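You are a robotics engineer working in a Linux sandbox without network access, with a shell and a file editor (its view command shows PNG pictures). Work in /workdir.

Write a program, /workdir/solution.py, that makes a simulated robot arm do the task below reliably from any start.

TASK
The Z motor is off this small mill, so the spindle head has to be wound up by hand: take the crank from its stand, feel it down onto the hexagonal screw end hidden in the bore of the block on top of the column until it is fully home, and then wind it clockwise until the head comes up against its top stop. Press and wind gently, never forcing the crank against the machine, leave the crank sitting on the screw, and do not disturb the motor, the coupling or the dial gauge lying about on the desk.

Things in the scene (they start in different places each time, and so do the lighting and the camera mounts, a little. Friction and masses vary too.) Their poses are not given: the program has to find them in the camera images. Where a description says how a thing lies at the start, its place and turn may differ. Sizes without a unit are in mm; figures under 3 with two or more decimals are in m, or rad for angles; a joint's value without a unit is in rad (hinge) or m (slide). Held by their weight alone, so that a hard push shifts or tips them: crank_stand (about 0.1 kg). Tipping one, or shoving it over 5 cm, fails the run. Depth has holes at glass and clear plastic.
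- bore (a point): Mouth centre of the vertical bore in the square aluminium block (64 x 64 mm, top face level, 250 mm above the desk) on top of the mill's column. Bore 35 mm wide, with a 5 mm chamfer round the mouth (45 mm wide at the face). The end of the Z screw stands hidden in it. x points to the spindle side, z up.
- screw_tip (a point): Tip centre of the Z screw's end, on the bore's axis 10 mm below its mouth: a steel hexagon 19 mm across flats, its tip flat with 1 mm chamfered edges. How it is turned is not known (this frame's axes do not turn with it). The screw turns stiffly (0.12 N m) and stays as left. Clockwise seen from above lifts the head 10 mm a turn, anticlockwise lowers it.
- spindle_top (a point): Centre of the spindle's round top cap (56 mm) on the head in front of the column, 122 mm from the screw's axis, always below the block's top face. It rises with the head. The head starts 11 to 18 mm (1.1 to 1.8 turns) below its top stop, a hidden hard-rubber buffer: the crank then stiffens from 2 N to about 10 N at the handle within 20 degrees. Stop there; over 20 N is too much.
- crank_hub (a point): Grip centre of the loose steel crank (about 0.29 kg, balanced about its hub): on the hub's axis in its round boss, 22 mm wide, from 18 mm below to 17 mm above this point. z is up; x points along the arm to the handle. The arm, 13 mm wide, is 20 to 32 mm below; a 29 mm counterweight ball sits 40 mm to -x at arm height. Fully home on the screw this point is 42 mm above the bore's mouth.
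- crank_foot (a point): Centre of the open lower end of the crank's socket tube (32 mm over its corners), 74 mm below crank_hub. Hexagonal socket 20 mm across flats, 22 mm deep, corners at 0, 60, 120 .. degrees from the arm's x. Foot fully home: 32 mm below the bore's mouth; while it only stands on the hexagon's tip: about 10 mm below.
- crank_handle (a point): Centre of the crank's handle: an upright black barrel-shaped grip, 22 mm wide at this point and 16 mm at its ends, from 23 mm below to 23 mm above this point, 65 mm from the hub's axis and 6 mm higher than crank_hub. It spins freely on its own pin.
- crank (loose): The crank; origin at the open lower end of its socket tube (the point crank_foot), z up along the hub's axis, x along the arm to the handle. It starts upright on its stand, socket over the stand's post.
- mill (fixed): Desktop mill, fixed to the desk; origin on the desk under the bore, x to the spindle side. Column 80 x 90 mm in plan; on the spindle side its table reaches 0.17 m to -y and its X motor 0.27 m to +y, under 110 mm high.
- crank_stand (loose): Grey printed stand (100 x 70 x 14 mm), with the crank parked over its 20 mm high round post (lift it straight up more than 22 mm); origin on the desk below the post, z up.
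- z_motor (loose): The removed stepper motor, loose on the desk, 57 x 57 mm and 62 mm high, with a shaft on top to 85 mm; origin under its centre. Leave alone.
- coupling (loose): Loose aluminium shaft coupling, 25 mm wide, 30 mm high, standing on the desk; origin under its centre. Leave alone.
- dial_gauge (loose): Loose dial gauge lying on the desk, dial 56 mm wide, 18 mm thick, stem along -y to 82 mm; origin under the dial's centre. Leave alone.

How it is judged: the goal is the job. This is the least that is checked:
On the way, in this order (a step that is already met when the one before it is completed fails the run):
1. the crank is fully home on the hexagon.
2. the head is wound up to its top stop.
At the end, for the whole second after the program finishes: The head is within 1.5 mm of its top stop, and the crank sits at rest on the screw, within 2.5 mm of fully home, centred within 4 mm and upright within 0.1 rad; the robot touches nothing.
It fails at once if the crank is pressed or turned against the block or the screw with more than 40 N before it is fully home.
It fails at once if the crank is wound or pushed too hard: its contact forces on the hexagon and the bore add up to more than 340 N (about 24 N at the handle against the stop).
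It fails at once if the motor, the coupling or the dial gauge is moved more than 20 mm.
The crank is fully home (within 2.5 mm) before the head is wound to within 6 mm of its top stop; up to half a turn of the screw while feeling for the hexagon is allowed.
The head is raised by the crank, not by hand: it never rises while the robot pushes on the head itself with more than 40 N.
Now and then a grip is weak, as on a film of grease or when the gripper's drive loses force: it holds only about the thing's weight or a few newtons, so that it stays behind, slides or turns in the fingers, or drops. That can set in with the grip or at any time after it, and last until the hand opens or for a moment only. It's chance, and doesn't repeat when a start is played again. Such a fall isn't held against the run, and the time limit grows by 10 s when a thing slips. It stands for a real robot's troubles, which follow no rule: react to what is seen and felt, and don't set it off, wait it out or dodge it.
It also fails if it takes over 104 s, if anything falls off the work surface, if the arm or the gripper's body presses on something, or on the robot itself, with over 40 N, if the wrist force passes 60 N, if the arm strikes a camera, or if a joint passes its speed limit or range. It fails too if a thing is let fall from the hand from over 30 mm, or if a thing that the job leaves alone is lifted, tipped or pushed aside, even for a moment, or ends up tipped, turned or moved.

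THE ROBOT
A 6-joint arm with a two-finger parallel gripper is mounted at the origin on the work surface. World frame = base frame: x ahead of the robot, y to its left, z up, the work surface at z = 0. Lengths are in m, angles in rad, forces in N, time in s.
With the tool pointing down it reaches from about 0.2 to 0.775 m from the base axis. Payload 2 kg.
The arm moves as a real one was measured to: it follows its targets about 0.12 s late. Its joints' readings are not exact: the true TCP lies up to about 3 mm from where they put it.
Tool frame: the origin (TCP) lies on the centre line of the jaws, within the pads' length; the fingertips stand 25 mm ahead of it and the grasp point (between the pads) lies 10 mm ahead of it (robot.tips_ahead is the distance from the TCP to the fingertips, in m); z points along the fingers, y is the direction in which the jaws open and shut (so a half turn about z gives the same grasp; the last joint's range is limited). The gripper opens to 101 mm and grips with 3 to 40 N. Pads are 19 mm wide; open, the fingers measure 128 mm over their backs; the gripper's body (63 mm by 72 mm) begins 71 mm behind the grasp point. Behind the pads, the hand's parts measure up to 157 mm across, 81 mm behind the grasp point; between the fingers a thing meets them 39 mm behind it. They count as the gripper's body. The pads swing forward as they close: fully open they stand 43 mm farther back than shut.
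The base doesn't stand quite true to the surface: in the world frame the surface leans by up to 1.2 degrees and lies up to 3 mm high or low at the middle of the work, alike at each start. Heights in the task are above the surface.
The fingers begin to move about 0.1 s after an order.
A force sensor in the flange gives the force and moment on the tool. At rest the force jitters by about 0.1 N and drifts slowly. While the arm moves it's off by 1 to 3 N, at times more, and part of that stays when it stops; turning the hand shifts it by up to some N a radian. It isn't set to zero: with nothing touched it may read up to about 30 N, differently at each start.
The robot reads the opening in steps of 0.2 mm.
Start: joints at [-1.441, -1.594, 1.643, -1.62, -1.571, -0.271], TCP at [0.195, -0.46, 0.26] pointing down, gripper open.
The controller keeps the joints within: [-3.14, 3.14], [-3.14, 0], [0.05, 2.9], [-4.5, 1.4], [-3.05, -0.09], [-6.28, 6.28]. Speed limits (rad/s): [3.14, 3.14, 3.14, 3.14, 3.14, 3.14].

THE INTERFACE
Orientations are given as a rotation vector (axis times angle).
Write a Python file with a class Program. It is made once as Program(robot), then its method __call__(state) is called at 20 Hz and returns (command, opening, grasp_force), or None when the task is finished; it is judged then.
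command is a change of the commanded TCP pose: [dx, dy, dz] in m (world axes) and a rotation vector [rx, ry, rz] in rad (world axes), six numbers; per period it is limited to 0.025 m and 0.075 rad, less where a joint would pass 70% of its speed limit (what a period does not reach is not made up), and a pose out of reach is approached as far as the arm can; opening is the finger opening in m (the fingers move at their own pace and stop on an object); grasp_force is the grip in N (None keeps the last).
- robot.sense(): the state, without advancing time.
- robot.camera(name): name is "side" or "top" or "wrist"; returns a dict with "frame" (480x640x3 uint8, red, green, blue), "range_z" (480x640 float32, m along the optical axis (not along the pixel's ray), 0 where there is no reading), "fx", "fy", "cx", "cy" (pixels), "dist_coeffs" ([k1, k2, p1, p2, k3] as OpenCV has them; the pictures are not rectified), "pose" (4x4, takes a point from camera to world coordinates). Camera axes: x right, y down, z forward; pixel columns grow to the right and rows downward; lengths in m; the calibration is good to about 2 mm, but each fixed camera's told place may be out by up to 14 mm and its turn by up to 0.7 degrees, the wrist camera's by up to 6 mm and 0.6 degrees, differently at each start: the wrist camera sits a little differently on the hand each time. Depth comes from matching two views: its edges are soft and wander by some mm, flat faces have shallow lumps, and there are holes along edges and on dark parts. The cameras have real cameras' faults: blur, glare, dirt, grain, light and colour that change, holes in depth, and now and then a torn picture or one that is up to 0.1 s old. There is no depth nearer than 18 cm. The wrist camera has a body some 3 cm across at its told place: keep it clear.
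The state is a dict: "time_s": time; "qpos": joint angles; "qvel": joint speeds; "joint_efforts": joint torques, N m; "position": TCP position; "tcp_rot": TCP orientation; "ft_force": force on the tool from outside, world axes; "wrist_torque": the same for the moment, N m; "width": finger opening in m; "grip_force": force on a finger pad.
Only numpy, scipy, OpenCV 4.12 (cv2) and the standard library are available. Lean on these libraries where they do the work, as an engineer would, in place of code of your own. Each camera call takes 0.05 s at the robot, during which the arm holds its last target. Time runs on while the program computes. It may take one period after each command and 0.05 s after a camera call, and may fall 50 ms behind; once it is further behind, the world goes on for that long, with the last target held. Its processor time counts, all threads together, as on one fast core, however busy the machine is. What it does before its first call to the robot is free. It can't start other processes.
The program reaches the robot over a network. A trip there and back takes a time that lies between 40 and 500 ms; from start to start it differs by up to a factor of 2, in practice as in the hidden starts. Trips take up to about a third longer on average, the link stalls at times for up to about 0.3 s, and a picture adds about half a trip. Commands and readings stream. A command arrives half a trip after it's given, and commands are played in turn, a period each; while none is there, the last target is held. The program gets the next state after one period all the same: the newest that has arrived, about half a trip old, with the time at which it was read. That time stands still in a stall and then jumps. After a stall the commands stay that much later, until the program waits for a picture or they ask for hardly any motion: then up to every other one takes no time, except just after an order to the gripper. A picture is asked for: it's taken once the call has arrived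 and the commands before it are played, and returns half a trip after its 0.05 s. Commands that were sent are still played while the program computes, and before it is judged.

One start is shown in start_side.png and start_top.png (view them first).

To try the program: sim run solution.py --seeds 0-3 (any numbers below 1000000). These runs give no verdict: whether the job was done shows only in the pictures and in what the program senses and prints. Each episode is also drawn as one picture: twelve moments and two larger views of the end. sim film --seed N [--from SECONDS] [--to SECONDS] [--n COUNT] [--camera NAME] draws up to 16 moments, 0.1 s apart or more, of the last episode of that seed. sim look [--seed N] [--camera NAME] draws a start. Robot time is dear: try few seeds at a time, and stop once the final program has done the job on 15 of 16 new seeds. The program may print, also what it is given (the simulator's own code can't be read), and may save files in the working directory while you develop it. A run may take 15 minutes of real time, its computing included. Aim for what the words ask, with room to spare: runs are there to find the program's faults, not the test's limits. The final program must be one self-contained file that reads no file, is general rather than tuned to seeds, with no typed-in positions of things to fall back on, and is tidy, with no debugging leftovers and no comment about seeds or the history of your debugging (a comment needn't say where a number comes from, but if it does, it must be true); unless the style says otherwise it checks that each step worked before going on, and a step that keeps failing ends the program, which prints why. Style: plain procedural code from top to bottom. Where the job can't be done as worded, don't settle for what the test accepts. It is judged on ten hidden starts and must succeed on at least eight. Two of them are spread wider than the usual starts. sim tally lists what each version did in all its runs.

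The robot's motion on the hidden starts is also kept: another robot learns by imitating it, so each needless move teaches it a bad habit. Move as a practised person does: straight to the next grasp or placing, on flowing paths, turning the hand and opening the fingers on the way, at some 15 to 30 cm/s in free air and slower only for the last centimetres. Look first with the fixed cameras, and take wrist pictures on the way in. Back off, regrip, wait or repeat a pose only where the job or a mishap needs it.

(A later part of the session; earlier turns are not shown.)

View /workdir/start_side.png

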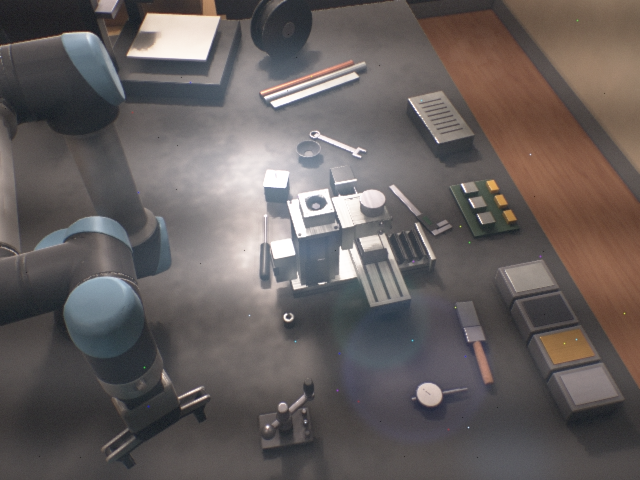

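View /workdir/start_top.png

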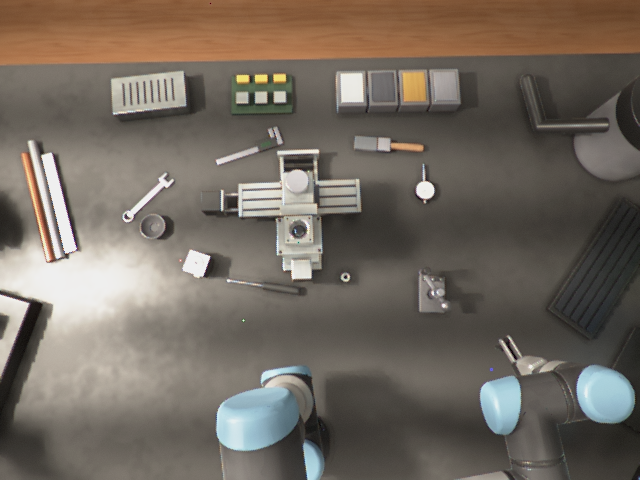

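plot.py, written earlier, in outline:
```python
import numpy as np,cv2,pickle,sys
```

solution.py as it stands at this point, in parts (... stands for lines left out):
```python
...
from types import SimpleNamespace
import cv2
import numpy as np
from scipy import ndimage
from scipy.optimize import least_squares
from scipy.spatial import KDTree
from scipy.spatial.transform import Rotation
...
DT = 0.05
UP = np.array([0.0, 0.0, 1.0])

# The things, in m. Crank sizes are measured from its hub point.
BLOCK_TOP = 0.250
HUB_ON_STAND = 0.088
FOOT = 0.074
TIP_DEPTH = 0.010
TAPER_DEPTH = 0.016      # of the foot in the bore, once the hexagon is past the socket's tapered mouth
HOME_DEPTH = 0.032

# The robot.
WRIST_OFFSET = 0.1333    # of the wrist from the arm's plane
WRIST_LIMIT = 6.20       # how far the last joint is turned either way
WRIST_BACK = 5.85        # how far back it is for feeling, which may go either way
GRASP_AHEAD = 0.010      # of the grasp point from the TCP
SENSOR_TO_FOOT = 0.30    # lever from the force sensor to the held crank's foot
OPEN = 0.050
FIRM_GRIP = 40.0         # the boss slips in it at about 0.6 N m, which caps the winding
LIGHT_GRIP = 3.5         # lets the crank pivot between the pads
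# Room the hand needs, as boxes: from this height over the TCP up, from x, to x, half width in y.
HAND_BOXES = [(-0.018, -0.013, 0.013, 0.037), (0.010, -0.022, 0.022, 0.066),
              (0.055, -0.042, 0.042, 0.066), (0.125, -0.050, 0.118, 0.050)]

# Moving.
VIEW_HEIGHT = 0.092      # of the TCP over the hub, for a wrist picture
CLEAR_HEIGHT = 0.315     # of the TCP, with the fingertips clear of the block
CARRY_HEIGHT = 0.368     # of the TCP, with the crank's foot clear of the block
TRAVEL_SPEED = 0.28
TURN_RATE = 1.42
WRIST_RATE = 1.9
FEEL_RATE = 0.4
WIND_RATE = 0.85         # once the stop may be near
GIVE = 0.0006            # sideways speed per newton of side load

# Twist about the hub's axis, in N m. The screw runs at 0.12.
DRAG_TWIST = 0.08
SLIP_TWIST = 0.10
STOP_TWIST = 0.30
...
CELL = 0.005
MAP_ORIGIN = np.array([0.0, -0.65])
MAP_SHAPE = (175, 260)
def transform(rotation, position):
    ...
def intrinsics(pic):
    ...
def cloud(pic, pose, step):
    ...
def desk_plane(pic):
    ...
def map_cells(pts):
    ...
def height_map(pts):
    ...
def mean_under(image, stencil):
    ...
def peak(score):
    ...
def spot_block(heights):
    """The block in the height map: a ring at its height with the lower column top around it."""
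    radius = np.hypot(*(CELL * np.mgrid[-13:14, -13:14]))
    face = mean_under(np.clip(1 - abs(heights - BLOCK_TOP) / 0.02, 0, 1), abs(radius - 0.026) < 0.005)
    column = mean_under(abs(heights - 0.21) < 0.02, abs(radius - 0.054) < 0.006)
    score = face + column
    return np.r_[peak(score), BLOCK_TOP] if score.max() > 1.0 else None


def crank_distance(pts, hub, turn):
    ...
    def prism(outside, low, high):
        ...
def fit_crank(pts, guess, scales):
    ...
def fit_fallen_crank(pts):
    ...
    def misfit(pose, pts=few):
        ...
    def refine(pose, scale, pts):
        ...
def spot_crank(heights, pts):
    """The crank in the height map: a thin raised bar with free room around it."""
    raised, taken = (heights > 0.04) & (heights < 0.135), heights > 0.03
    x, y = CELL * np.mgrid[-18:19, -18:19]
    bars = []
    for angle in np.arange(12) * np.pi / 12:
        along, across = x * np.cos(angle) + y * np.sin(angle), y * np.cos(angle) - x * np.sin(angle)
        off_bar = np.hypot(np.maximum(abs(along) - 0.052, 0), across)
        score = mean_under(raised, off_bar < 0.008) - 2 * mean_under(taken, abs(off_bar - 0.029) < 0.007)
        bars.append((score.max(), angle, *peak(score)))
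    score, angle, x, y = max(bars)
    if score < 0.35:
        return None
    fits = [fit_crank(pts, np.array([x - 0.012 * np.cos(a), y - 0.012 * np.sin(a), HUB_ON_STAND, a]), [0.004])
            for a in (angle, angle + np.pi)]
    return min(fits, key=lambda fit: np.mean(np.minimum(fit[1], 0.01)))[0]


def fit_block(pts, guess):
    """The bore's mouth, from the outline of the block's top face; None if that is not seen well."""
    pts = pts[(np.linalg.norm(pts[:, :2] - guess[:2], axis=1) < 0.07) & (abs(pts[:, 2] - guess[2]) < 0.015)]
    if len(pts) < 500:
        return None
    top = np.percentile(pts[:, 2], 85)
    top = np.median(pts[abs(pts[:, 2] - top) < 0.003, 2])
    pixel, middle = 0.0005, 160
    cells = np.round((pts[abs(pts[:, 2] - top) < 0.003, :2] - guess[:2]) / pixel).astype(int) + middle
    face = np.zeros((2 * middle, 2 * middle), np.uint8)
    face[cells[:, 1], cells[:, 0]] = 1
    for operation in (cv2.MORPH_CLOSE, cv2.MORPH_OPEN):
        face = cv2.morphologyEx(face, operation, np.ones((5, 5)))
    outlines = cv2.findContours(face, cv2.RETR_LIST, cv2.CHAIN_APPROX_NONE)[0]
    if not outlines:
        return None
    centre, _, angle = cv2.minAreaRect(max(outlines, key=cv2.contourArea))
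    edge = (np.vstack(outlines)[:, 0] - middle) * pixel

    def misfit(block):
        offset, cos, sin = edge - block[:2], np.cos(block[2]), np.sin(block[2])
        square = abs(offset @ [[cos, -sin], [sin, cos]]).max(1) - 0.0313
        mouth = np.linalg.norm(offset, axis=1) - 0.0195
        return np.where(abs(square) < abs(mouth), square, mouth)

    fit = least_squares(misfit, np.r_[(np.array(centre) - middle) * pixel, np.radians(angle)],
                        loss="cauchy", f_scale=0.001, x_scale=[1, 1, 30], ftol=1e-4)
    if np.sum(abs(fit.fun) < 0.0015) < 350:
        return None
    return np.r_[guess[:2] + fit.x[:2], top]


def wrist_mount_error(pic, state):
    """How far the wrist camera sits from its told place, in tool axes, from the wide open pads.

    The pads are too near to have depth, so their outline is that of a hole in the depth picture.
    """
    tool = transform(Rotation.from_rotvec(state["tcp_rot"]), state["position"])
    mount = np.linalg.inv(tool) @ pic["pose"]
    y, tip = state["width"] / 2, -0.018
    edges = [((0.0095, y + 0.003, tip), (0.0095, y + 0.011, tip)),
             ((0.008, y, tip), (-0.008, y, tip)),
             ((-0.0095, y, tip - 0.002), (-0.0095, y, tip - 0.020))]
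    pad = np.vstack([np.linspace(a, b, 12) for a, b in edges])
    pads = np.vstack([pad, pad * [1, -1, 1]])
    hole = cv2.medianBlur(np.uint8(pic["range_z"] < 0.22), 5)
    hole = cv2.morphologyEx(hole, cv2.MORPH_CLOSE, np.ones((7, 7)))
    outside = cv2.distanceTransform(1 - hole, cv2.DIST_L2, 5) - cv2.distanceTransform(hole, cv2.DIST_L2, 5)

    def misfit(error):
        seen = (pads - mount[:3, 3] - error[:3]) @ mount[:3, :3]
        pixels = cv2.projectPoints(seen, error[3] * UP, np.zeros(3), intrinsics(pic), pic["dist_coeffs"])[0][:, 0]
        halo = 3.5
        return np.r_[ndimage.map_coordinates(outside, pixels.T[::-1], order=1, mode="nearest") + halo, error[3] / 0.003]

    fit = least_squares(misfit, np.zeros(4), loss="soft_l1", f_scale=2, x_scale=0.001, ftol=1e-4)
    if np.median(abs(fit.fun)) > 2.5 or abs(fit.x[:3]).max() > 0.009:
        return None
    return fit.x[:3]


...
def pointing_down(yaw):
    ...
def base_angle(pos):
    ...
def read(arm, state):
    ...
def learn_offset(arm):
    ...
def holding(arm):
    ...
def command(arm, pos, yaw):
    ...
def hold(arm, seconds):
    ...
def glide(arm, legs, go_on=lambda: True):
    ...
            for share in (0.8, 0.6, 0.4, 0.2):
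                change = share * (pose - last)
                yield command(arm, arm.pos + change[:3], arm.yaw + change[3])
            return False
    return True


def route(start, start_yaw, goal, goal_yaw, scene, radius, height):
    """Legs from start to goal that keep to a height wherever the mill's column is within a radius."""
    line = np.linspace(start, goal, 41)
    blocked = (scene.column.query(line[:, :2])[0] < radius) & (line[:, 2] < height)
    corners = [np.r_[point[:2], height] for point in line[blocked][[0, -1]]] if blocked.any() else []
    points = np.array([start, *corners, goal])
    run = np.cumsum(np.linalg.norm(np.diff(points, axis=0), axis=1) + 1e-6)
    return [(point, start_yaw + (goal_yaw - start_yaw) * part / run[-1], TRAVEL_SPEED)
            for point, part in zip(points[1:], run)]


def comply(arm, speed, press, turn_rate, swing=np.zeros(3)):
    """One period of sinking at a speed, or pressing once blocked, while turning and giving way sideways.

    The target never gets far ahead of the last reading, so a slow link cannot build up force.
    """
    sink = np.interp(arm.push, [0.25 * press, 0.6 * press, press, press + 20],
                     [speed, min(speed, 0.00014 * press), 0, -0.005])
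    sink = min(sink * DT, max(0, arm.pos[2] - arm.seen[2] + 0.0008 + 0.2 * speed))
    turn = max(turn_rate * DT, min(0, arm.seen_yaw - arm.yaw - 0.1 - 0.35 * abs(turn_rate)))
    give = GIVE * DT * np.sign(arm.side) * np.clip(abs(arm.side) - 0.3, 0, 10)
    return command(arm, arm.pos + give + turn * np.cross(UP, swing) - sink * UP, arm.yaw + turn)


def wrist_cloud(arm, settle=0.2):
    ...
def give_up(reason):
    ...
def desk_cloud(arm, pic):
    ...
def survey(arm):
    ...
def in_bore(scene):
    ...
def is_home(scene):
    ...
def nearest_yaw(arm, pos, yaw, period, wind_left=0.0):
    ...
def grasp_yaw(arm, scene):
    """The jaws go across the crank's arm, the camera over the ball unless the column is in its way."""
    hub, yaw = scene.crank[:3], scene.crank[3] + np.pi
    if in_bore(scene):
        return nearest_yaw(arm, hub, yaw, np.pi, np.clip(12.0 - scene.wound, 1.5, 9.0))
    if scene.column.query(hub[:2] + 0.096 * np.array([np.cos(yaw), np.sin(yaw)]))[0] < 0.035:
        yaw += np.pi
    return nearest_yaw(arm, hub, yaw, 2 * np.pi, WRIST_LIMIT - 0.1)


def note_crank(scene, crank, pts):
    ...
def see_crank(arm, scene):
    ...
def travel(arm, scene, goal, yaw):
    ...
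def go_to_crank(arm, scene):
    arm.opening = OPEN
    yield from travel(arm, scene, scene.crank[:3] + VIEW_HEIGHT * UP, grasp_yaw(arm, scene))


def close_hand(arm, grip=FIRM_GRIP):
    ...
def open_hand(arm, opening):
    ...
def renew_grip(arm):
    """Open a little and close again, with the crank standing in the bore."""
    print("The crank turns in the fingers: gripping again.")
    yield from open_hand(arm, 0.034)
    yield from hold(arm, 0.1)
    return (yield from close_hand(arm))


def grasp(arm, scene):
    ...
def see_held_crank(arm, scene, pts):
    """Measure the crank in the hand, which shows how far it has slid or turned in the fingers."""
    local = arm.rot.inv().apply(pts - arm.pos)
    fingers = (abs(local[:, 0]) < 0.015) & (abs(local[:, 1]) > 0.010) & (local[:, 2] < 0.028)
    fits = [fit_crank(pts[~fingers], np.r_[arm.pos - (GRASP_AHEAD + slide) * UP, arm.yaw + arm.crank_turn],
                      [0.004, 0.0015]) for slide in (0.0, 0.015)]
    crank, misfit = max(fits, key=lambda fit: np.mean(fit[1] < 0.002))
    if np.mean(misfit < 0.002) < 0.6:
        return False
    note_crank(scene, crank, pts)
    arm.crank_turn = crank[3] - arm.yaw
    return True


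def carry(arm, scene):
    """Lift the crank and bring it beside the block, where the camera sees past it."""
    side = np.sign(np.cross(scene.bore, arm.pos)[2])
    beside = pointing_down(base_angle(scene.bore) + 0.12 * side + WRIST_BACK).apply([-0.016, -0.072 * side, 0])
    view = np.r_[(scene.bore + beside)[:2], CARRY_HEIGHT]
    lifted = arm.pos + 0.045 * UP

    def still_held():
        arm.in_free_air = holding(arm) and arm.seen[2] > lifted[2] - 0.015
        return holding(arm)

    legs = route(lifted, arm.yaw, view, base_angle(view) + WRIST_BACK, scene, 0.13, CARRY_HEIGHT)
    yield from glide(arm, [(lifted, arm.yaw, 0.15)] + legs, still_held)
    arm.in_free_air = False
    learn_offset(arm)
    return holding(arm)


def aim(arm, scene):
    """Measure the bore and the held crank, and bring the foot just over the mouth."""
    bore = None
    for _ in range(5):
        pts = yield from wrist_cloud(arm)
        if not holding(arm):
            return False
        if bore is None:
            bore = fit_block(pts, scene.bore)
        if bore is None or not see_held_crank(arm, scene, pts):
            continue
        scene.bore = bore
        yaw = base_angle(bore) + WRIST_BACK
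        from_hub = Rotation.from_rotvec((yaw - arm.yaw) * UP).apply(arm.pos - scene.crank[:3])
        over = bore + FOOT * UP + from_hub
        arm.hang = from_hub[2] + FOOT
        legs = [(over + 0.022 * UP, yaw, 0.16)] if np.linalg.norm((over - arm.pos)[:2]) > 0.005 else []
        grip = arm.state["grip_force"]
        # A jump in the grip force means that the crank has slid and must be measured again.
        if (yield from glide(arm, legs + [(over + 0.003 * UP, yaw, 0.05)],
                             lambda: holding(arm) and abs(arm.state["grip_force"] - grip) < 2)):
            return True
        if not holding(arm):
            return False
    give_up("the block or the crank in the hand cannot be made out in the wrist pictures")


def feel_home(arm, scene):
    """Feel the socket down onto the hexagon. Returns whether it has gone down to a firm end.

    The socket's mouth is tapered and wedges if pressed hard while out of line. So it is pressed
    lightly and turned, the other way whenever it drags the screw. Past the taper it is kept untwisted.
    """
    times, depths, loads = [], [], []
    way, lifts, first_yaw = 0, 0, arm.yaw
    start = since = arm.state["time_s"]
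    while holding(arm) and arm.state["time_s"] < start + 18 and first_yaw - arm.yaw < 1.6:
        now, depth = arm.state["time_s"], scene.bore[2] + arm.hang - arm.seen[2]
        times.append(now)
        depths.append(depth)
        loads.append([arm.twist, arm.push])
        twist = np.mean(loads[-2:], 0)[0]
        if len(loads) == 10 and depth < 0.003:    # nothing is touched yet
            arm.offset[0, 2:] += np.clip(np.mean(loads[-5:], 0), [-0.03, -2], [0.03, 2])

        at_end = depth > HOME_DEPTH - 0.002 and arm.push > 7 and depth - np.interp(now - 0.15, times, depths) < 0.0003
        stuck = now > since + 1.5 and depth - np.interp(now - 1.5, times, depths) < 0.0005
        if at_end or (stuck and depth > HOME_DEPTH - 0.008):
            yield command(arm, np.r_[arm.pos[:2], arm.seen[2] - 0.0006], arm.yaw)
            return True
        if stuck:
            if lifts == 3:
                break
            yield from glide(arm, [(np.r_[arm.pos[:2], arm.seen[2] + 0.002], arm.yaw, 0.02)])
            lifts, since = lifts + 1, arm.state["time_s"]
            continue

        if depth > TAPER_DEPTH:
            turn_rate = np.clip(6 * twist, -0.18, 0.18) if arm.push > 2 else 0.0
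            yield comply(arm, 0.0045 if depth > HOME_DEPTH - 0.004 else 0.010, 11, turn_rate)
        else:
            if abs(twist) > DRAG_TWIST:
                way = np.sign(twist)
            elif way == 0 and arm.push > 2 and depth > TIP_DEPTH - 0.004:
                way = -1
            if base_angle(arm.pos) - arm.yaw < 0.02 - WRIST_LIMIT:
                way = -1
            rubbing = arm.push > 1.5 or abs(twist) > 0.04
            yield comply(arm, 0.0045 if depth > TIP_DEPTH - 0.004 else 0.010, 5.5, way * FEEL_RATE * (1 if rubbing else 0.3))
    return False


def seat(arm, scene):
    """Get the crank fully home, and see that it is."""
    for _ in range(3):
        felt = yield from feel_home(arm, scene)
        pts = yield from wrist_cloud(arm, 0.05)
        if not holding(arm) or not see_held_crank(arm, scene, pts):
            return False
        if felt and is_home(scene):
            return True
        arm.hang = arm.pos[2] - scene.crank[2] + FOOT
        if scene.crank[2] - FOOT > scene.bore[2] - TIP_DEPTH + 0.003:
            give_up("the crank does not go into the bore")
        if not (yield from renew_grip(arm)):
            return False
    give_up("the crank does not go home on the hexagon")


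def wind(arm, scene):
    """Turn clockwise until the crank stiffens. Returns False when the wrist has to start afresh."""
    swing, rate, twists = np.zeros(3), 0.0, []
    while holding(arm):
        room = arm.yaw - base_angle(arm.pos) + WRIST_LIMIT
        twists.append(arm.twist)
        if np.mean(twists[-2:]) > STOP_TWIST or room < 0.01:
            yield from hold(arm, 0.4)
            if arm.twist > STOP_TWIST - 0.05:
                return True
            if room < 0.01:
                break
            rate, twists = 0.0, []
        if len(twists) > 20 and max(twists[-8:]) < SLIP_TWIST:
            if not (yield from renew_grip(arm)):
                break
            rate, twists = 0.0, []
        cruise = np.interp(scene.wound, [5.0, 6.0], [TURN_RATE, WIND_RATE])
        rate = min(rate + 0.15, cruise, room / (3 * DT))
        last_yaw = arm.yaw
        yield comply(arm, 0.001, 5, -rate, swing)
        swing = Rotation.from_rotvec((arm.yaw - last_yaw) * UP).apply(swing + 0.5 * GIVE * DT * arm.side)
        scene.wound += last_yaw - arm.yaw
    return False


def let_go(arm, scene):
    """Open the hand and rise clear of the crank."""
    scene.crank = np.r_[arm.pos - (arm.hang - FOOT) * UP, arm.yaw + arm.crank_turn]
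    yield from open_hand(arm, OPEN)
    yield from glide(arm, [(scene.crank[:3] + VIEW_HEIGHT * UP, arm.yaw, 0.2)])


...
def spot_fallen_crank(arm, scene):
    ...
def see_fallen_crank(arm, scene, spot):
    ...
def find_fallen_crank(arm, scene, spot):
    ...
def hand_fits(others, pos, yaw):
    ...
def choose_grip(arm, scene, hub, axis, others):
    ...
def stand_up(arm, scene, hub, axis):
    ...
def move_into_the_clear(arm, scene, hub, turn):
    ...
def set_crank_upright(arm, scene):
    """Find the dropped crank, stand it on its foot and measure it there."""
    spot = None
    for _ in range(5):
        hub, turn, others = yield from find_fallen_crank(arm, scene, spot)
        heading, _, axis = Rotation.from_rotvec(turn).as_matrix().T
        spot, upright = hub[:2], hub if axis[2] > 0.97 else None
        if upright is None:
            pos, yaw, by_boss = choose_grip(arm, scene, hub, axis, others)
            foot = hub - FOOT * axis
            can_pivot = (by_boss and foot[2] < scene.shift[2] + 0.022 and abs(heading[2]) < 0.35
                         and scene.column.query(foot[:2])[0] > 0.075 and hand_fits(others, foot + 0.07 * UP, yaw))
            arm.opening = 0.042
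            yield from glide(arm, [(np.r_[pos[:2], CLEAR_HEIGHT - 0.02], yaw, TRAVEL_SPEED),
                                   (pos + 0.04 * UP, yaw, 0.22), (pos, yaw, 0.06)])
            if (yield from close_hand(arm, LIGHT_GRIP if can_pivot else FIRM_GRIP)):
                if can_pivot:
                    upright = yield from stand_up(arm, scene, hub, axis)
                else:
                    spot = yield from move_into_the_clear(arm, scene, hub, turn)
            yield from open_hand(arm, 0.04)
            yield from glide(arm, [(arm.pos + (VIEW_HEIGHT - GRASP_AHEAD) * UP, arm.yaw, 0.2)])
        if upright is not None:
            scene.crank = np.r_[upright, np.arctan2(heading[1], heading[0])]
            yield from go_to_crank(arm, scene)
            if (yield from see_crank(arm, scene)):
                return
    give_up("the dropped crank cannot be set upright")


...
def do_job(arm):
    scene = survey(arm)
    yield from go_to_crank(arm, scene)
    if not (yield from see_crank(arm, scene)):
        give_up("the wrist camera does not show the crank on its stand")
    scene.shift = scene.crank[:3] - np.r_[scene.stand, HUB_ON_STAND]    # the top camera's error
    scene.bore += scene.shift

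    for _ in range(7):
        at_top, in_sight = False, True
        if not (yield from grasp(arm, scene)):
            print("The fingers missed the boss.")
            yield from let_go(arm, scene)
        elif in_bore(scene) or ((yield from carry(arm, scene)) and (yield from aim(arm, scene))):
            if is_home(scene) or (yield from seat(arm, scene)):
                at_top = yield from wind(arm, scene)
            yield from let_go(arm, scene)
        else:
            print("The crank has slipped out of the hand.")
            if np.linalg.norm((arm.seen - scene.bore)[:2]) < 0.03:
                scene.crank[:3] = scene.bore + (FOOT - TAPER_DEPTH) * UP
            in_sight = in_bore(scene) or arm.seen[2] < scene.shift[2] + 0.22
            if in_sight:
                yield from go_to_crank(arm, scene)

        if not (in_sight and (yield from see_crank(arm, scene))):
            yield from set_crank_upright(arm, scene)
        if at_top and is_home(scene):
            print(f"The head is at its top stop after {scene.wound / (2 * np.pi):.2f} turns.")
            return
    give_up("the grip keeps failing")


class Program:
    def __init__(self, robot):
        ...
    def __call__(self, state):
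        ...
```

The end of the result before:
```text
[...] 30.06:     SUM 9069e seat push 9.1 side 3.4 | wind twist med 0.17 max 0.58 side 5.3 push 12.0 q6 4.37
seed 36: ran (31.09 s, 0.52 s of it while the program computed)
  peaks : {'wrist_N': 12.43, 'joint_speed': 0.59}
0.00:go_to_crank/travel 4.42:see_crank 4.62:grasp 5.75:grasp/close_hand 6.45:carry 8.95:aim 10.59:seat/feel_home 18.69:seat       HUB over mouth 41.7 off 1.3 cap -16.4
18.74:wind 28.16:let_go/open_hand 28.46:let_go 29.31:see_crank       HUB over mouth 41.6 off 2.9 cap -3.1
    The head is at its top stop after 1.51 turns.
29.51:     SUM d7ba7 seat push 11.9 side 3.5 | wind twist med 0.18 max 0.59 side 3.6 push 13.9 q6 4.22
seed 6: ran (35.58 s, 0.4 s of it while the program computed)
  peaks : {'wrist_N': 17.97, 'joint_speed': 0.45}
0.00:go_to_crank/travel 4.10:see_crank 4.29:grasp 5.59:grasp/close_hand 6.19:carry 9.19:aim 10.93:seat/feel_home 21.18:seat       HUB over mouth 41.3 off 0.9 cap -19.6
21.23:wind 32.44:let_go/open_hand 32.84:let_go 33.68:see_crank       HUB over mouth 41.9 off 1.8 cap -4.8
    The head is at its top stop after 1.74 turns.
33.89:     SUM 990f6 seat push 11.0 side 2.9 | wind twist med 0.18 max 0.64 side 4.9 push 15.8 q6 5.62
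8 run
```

```bash
cd /workdir; python3 - <<'E'
from plot import *
ims=[]
for i in 'bfbd6 990f6 d7ba7 d7a63'.split():
    log=pickle.load(open(f'data/r_{i}.pkl','rb'))[0];t=[l[1] for l in log if 'feel' in l[0]];ims.append(plot(log,t[0],t[-1]+1.5) if i!='d7a63' else plot(log))
cv2.imwrite('pics/p.png',np.vstack([np.hstack(ims[:2]),np.hstack(ims[2:])]))
E
```

View /workdir/pics/p.png

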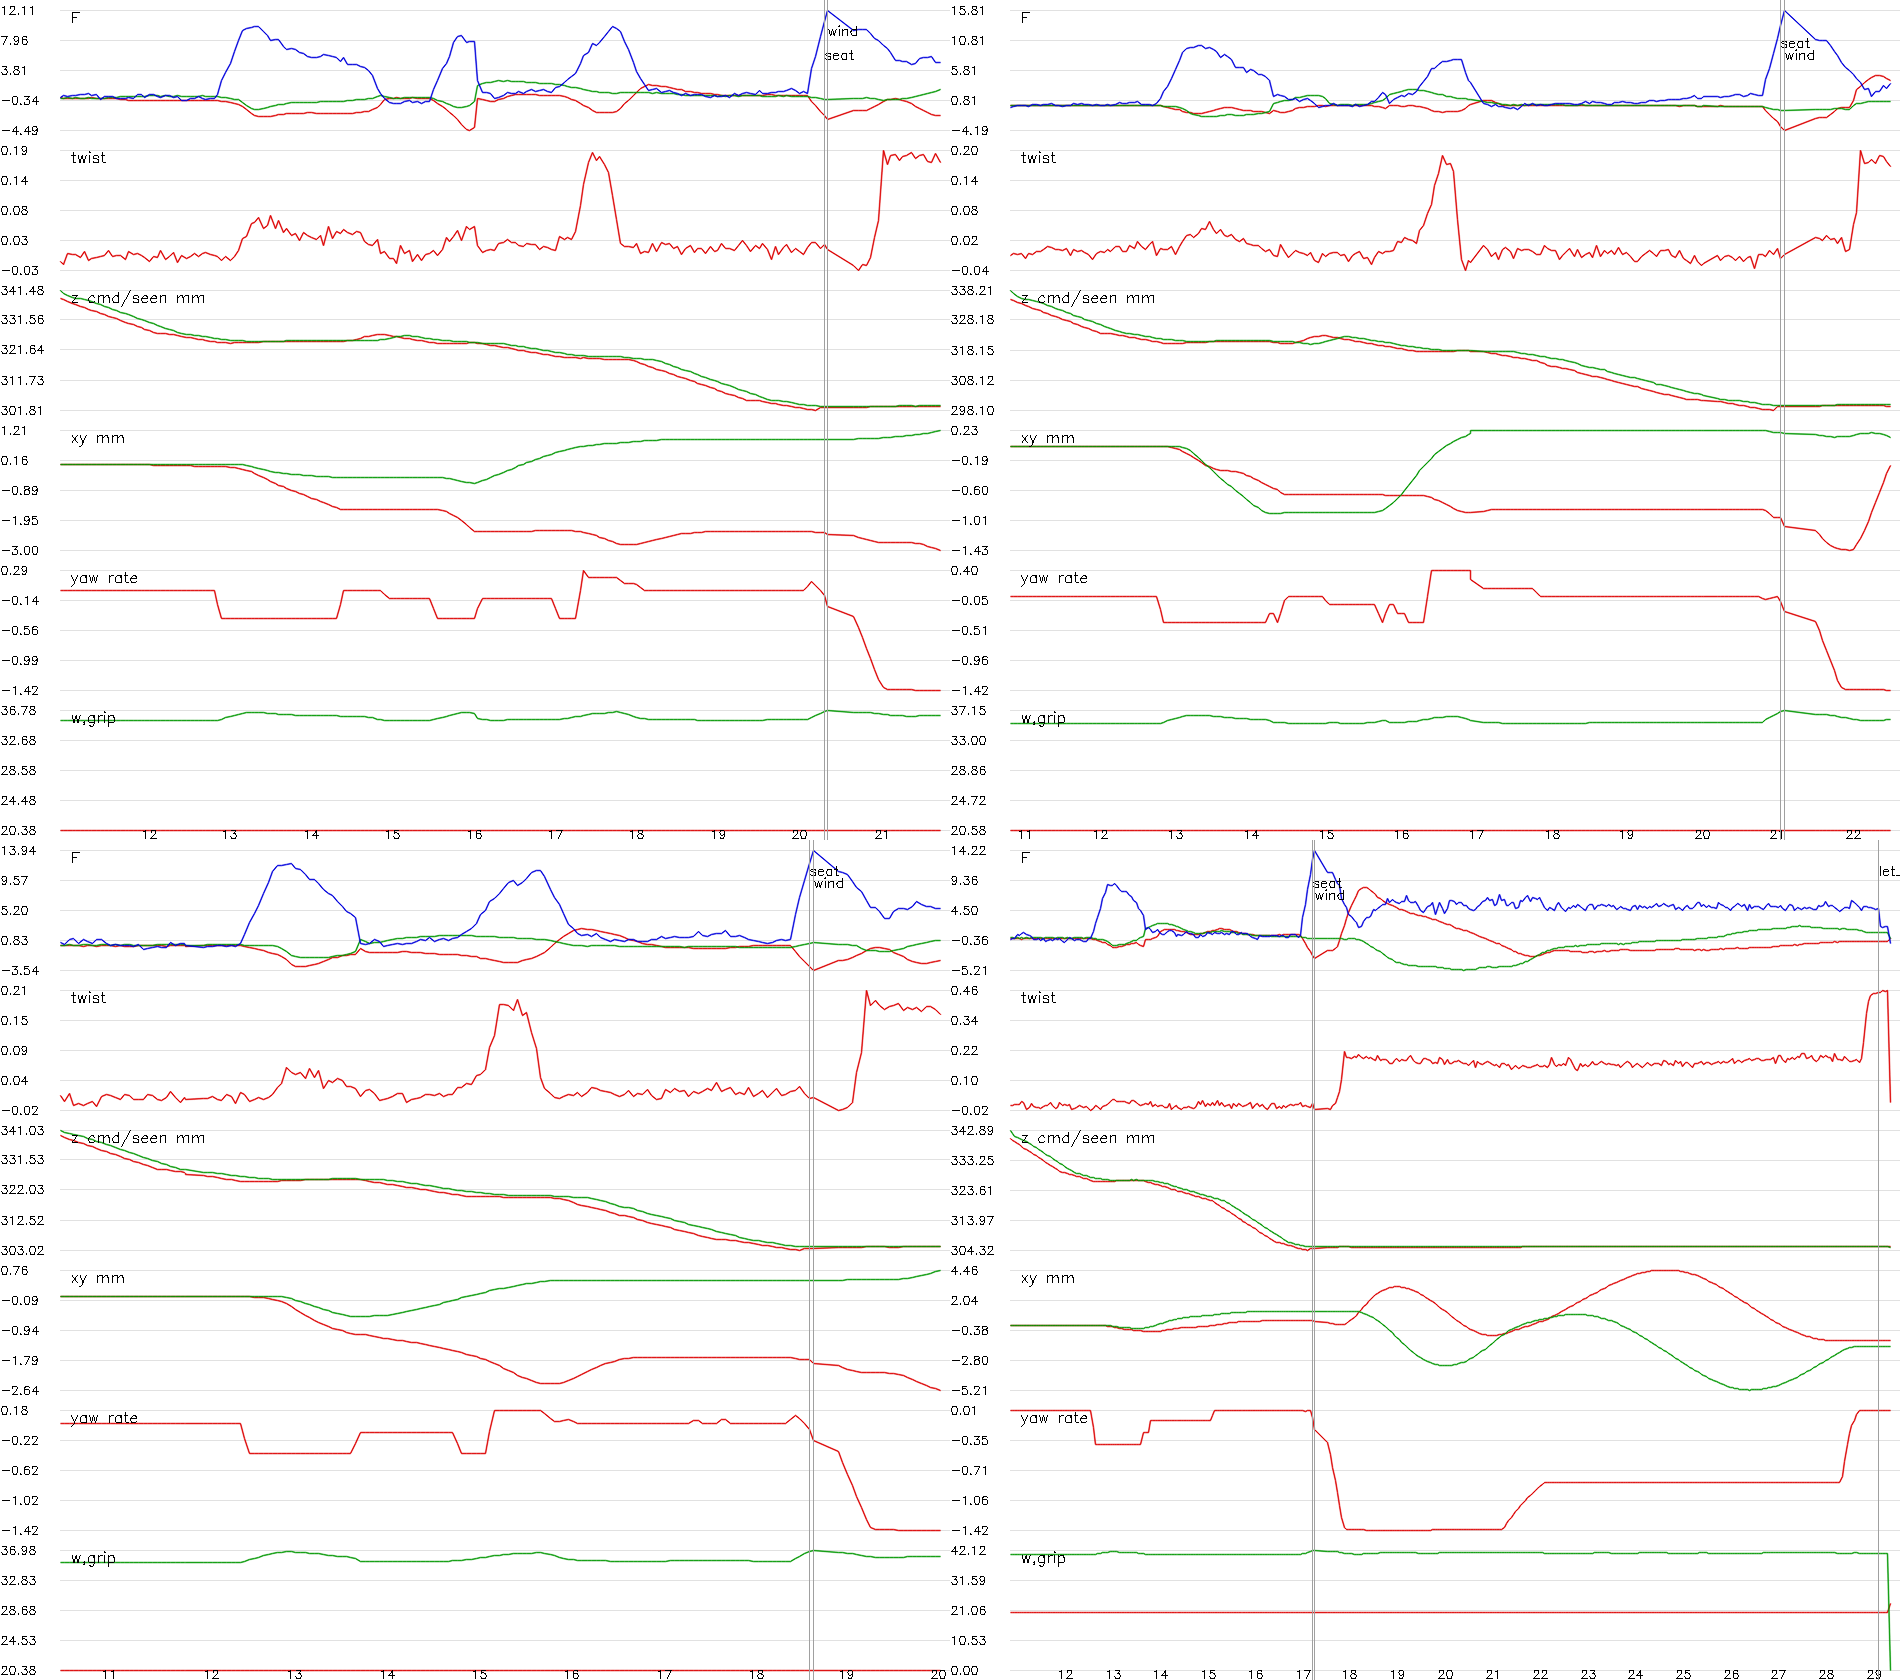

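```bash
cd /workdir; python3 - <<'E'
import pickle,glob,numpy as np,os
import solution as S
from scipy.spatial.transform import Rotation as R
np.set_printoptions(suppress=True,linewidth=220,precision=1)
O=[]
for f in sorted(glob.glob('data/r_*.pkl'),key=os.path.getmtime):
    log,pics=pickle.load(open(f,'rb'))
    W=[l for l in log if l[0]=='wind'][40:];F=[l for l in log if 'feel' in l[0]]
    if len(W)<90: continue
    y=np.array([l[3] for l in W]);p=np.array([l[2][0]+1j*l[2][1]+(l[5][0]+1j*l[5][1])/4000 for l in W])
    c,e=np.linalg.lstsq(np.c_[np.ones(len(y)),np.exp(1j*y)],p,rcond=None)[0]
    y0=F[0][3];aim=((F[0][2][0]+1j*F[0][2][1])-(c+e*np.exp(1j*y0)))*np.exp(-1j*y0)
    me=S.wrist_mount_error(pics[2][1],pics[2][2])
    o=np.array([e.real,e.imag,aim.real,aim.imag,*me])*1e3;O.append(o);print(f[7:12],o,np.sign(log[100][2][1]))
O=np.array(O);print(O.mean(0),O.std(0));print(np.corrcoef(O.T).round(2)*10)
E
```

```text
0abcf [-0.7  0.1 -0.2  0.3  2.6 -2.1  1.8] 1.0
80f85 [ 0.2  0.2 -0.   0.5  1.8 -1.8  1.6] 1.0
f1df2 [ 0.   0.1 -0.5 -0.  -2.5 -0.1  2.8] 1.0
5f63b [-0.3  0.1  0.7  1.3 -1.5  4.8  3.2] -1.0
a7b0b [-0.4 -0.1  1.4  0.2 -4.6 -0.   3.4] -1.0
be97d [-1.  -0.1 -0.1 -0.1  2.1  0.2  3.7] 1.0
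51e83 [-0.4 -0.   2.4  0.5  2.3 -1.5  5. ] -1.0
d38cb [-0.6 -0.3 -0.5 -0.3  0.3 -1.4  5. ] 1.0
aefae [ 1.2 -0.2  1.1 -0.3  2.3 -1.2 -1.9] -1.0
3f1e9 [-0.1 -0.2  1.3  0.2 -3.  -1.3  1.2] -1.0
4f6a3 [0.6 0.2 0.6 1.  2.  3.5 0.9] 1.0
20dc8 [ 0.4 -0.1  0.8  0.1 -0.1 -4.7 -2.5] 1.0
9c57a [ 1.4 -0.   1.1  0.5 -2.8  1.7 -2.5] 1.0
8cda6 [-1.3 -0.3  1.1  0.6  2.6  1.8  1.6] -1.0
69b57 [ 0.5 -0.   1.6 -0.2  1.5  0.6 -3.7] -1.0
0f7b5 [ 0.6  0.3  0.8  0.7  4.3 -1.4 -3.3] -1.0
ed081 [-0.6 -0.1 -0.3 -0.1 -3.8 -5.6  0.1] 1.0
4dadf [-0.1 -0.3 -0.6  0.3 -5.4 -1.  -2.5] 1.0
65334 [ 0.2 -0.2  1.3  0.1 -0.8 -4.1  2.7] -1.0
e0914 [ 0.1 -0.   0.8  0.1 -4.5  4.2 -3.3] 1.0
d7a63 [-2.6 -0.   0.3  0.8 -1.3 -0.6  2.8] -1.0
bfbd6 [ 1.   0.   2.1 -0.6  1.4  2.1 -0.5] -1.0
08e73 [-1.3 -0.   1.   0.5  4.2  0.7  2. ] -1.0
9069e [ 1.5  0.   1.6  0.5  2.9 -0.7  3.5] 1.0
d7ba7 [ 0.9  0.1  1.4  0.8 -0.4 -2.9 -3.4] 1.0
990f6 [-0.8 -0.1  0.7  0.9 -0.9 -2.4  4.5] -1.0
[-0.1 -0.   0.8  0.3 -0.  -0.5  0.9] [0.9 0.2 0.8 0.4 2.8 2.5 2.8]
[[10.   2.6  3.6 -1.9  0.6  0.4 -5.1]
 [ 2.6 10.   0.8  4.4  3.2  2.3 -1.7]
 [ 3.6  0.8 10.   0.4  2.5  1.8 -1.1]
 [-1.9  4.4  0.4 10.   0.7  2.3  1.5]
 [ 0.6  3.2  2.5  0.7 10.   0.1  1.2]
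 [ 0.4  2.3  1.8  2.3  0.1 10.  -0.3]
 [-5.1 -1.7 -1.1  1.5  1.2 -0.3 10. ]]
```

```bash
cd /workdir; python3 - <<'E'
p=open('solution.py').read()
def rep(a,b):
    global p
    assert p.count(a)==1,a
    p=p.replace(a,b)
def between(a,b,new):
    global p
    i=p.index(a);j=p.index(b,i);p=p[:i]+new+p[j:]
between("def route","def comply",'''def route(start, start_yaw, goal, goal_yaw, scene, radius, height):
    """Legs from start to goal: wide of the robot's base, and at a height where the column is within a radius."""
    line = np.linspace(start, goal, 41)
    reach = np.linalg.norm(line[:, :2], axis=1, keepdims=True)
    line[:, :2] *= np.maximum(1, min(0.28, reach[0, 0], reach[-1, 0]) / reach)
    blocked = np.flatnonzero((scene.column.query(line[:, :2])[0] < radius) & (line[:, 2] < height))
    if len(blocked):
        line[:, 2] = np.interp(range(41), [-0.01, blocked[0], blocked[-1], 40.01], [start[2], height, height, goal[2]])
    points = np.array([start, *line, goal])
    run = np.cumsum(np.linalg.norm(np.diff(points, axis=0), axis=1) + 1e-6)
    return [(point, start_yaw + (goal_yaw - start_yaw) * part / run[-1], TRAVEL_SPEED)
            for point, part in zip(points[1:], run)]


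''')
between("def feel_home","def wind",'''def feel_home(arm, scene):
    """Feel the socket down onto the hexagon until it goes no farther.

    The socket's mouth is tapered and wedges if pressed hard while out of line. So it is pressed
    lightly and turned, the other way whenever it drags the screw. Past the taper it is kept untwisted.
    """
    times, depths, loads = [], [], []
    way, lifts, deepest, first_yaw = -1, 0, -np.inf, arm.yaw
    start = last_gain = arm.state["time_s"]
    while holding(arm) and arm.state["time_s"] < start + 16 and first_yaw - arm.yaw < 1.6:
        now, depth = arm.state["time_s"], scene.bore[2] + arm.hang - arm.seen[2]
        times.append(now)
        depths.append(depth)
        loads.append([arm.twist, arm.push])
        twist = np.mean(loads[-2:], 0)[0]
        if len(loads) == 10 and depth < 0.003:    # nothing is touched yet
            arm.offset[0, 2:] += np.clip(np.mean(loads[-5:], 0), [-0.03, -2], [0.03, 2])
        if depth > deepest + 0.0005:
            deepest, last_gain = depth, now

        still = depth - np.interp(now - 0.15, times, depths) < 0.0003
        stuck = now - last_gain > (3.0 if depth < TIP_DEPTH + 0.0025 else 1.5)
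        if (still and depth > HOME_DEPTH - 0.002 and arm.push > 7) or (stuck and depth > HOME_DEPTH - 0.008):
            yield command(arm, np.r_[arm.pos[:2], arm.seen[2] - 0.0006], arm.yaw)
            return
        if stuck:
            if lifts == 2 or depth < TIP_DEPTH - 0.004:
                return
            yield from glide(arm, [(np.r_[arm.pos[:2], arm.seen[2] + 0.002], arm.yaw, 0.02)])
            lifts, last_gain = lifts + 1, arm.state["time_s"]
        elif depth > TAPER_DEPTH:
            turn_rate = np.clip(6 * twist, -0.18, 0.18) if arm.push > 2 else 0.0
            yield comply(arm, 0.0045 if depth > HOME_DEPTH - 0.004 else 0.010, 11, turn_rate)
        elif depth > TIP_DEPTH - 0.004:
            if abs(twist) > DRAG_TWIST:
                way = np.sign(twist)
            if base_angle(arm.pos) - arm.yaw < 0.02 - WRIST_LIMIT:
                way = -1
            rubbing = arm.push > 1.5 or abs(twist) > 0.04
            yield comply(arm, 0.0045, 5.5, way * FEEL_RATE if rubbing else 0.0)
        else:
            yield comply(arm, 0.010, 5.5, 0.0)


def look_at_grip(arm, scene):
    for _ in range(2):
        pts = yield from wrist_cloud(arm, 0.05)
        if holding(arm) and see_held_crank(arm, scene, pts):
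            return True
    return False


def seat(arm, scene):
    """Get the crank fully home, and see that it is. Returns False if the hand has lost it."""
    for _ in range(4):
        yield from feel_home(arm, scene)
        if not (yield from look_at_grip(arm, scene)):
            return False
        if is_home(scene):
            return True
        if scene.crank[2] - FOOT > scene.bore[2] - TIP_DEPTH + 0.004:
            print("The crank has missed the bore: aiming again.")
            ready = (yield from carry(arm, scene)) and (yield from aim(arm, scene))
        else:
            ready = (yield from renew_grip(arm)) and (yield from look_at_grip(arm, scene))
        if not ready:
            return False
    give_up("the crank does not go home on the hexagon")


''')
rep("    arm.crank_turn = crank[3] - arm.yaw\n","    arm.crank_turn, arm.hang = crank[3] - arm.yaw, arm.pos[2] - crank[2] + FOOT\n")
rep("        arm.hang = from_hub[2] + FOOT\n","")
rep("side = np.sign(np.cross(scene.bore, arm.pos)[2])","side = np.copysign(1, np.cross(scene.bore, arm.pos)[2])")
rep("OPEN = 0.050","OPEN = 0.042")
rep("            arm.opening = 0.042\n","            arm.opening = OPEN\n")
rep("open_hand(arm, 0.04)","open_hand(arm, OPEN)")
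rep("FEEL_RATE = 0.4\n","FEEL_RATE = 0.42\n")
rep('"The crank turns in the fingers: gripping again."','"The crank does not follow the hand: gripping again."')
rep("    scene.bore += scene.shift\n","    scene.bore += scene.shift\n    scene.column = KDTree(scene.column.data + scene.shift[:2])\n")
rep("at_top = yield from wind(arm, scene)","at_top = (yield from wind(arm, scene)) and scene.wound > LEAST_WINDING")
rep("cruise = np.interp(scene.wound, [5.0, 6.0],","cruise = np.interp(scene.wound, [LEAST_WINDING, LEAST_WINDING + 1],")
rep("np.clip(12.0 - scene.wound, 1.5, 9.0)","np.clip(MOST_WINDING - scene.wound, 1.5, 9.0)")
rep("HOME_DEPTH = 0.032\n","HOME_DEPTH = 0.032\nLEAST_WINDING = 5.0      # rad up to the top stop, with a margin either way\nMOST_WINDING = 12.0\n")
rep('give_up("the grip keeps failing")','give_up("the crank keeps slipping or jamming")')
open('solution.py','w').write(p)
E
cat > margins.py <<'E'
import pickle,glob,numpy as np,re
from types import SimpleNamespace
src=open('solution.py').read()
src=src.replace("    if np.median(abs(fit.fun)) > 2.5","    L['mount']=np.median(abs(fit.fun))\n    if np.median(abs(fit.fun)) > 2.5")
src=src.replace("    score = face + column\n","    score = face + column\n    L['block']=score.max();s2=score.copy();i,j=np.unravel_index(score.argmax(),score.shape);s2[i-8:i+9,j-8:j+9]=0;L['block2']=s2.max()\n")
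src=src.replace("        bars.append(","        SS.append(score)\n        bars.append(")
src=src.replace("    if score < 0.35:","    S=np.max(SS,0);SS.clear();L['crank']=score;i,j=np.unravel_index(S.argmax(),S.shape);S[i-12:i+13,j-12:j+13]=0;L['crank2']=S.max();L['c2x'],L['c2y']=peak(S)\n    if score < 0.35:")
src=src.replace("    if np.sum(abs(fit.fun) < 0.0015) < 350","    L['edge']=np.sum(abs(fit.fun) < 0.0015)\n    if np.sum(abs(fit.fun) < 0.0015) < 350")
L={};SS=[];exec(src)
rows=[]
for f in glob.glob('data/g*.pkl')+glob.glob('data/r_*.pkl'):
    d=pickle.load(open(f,'rb'));L.clear()
    if isinstance(d,dict): top,w,st=d['top'],d['wrist'],d['st']
    else: top,w,st=d[1][0][1],d[1][2][1],d[1][2][2]
    wrist_mount_error(w,st);pts=desk_cloud(SimpleNamespace(level=Rotation.identity()),top);H=height_map(pts);b=spot_block(H);c=spot_crank(H,pts)
    if not isinstance(d,dict):
        for n,pic,s in d[1][3:]:
            if s['width']<.025 and s['position'][2]>.355: fit_block(cloud(pic,pic['pose'],2),b);break
    L.update(bx=b[0],by=b[1],cx=c[0],cy=c[1],dist=np.hypot(*(b[:2]-c[:2])));rows.append(dict(L))
for k in rows[-1].keys()|{'edge'}:
    v=np.sort([r[k] for r in rows if k in r]);print(k,len(v),v[:3].round(2),np.median(v).round(2),v[-3:].round(2))
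E
python3 margins.py | sort
```

```text
block 41 [1.45 1.47 1.49] 1.6 [1.68 1.73 1.76]
block2 41 [0.61 0.61 0.61] 0.68 [0.73 0.76 0.76]
bx 41 [0.44 0.46 0.46] 0.55 [0.6  0.61 0.62]
by 41 [-0.1  -0.1  -0.09] -0.01 [0.08 0.14 0.14]
c2x 41 [0.42 0.42 0.42] 0.5 [0.83 0.84 0.84]
c2y 41 [-0.33 -0.31 -0.3 ] -0.06 [0.28 0.29 0.32]
crank 41 [0.69 0.74 0.74] 0.84 [0.9  0.96 0.99]
crank2 41 [0.32 0.32 0.34] 0.39 [0.48 0.48 0.53]
cx 41 [0.31 0.33 0.35] 0.48 [0.56 0.56 0.58]
cy 41 [-0.37 -0.34 -0.34] -0.18 [0.34 0.38 0.39]
dist 41 [0.2  0.21 0.21] 0.29 [0.43 0.44 0.46]
edge 28 [555 587 633] 711.5 [753 762 763]
mount 41 [0.43 0.43 0.52] 0.95 [1.24 1.24 1.26]
```

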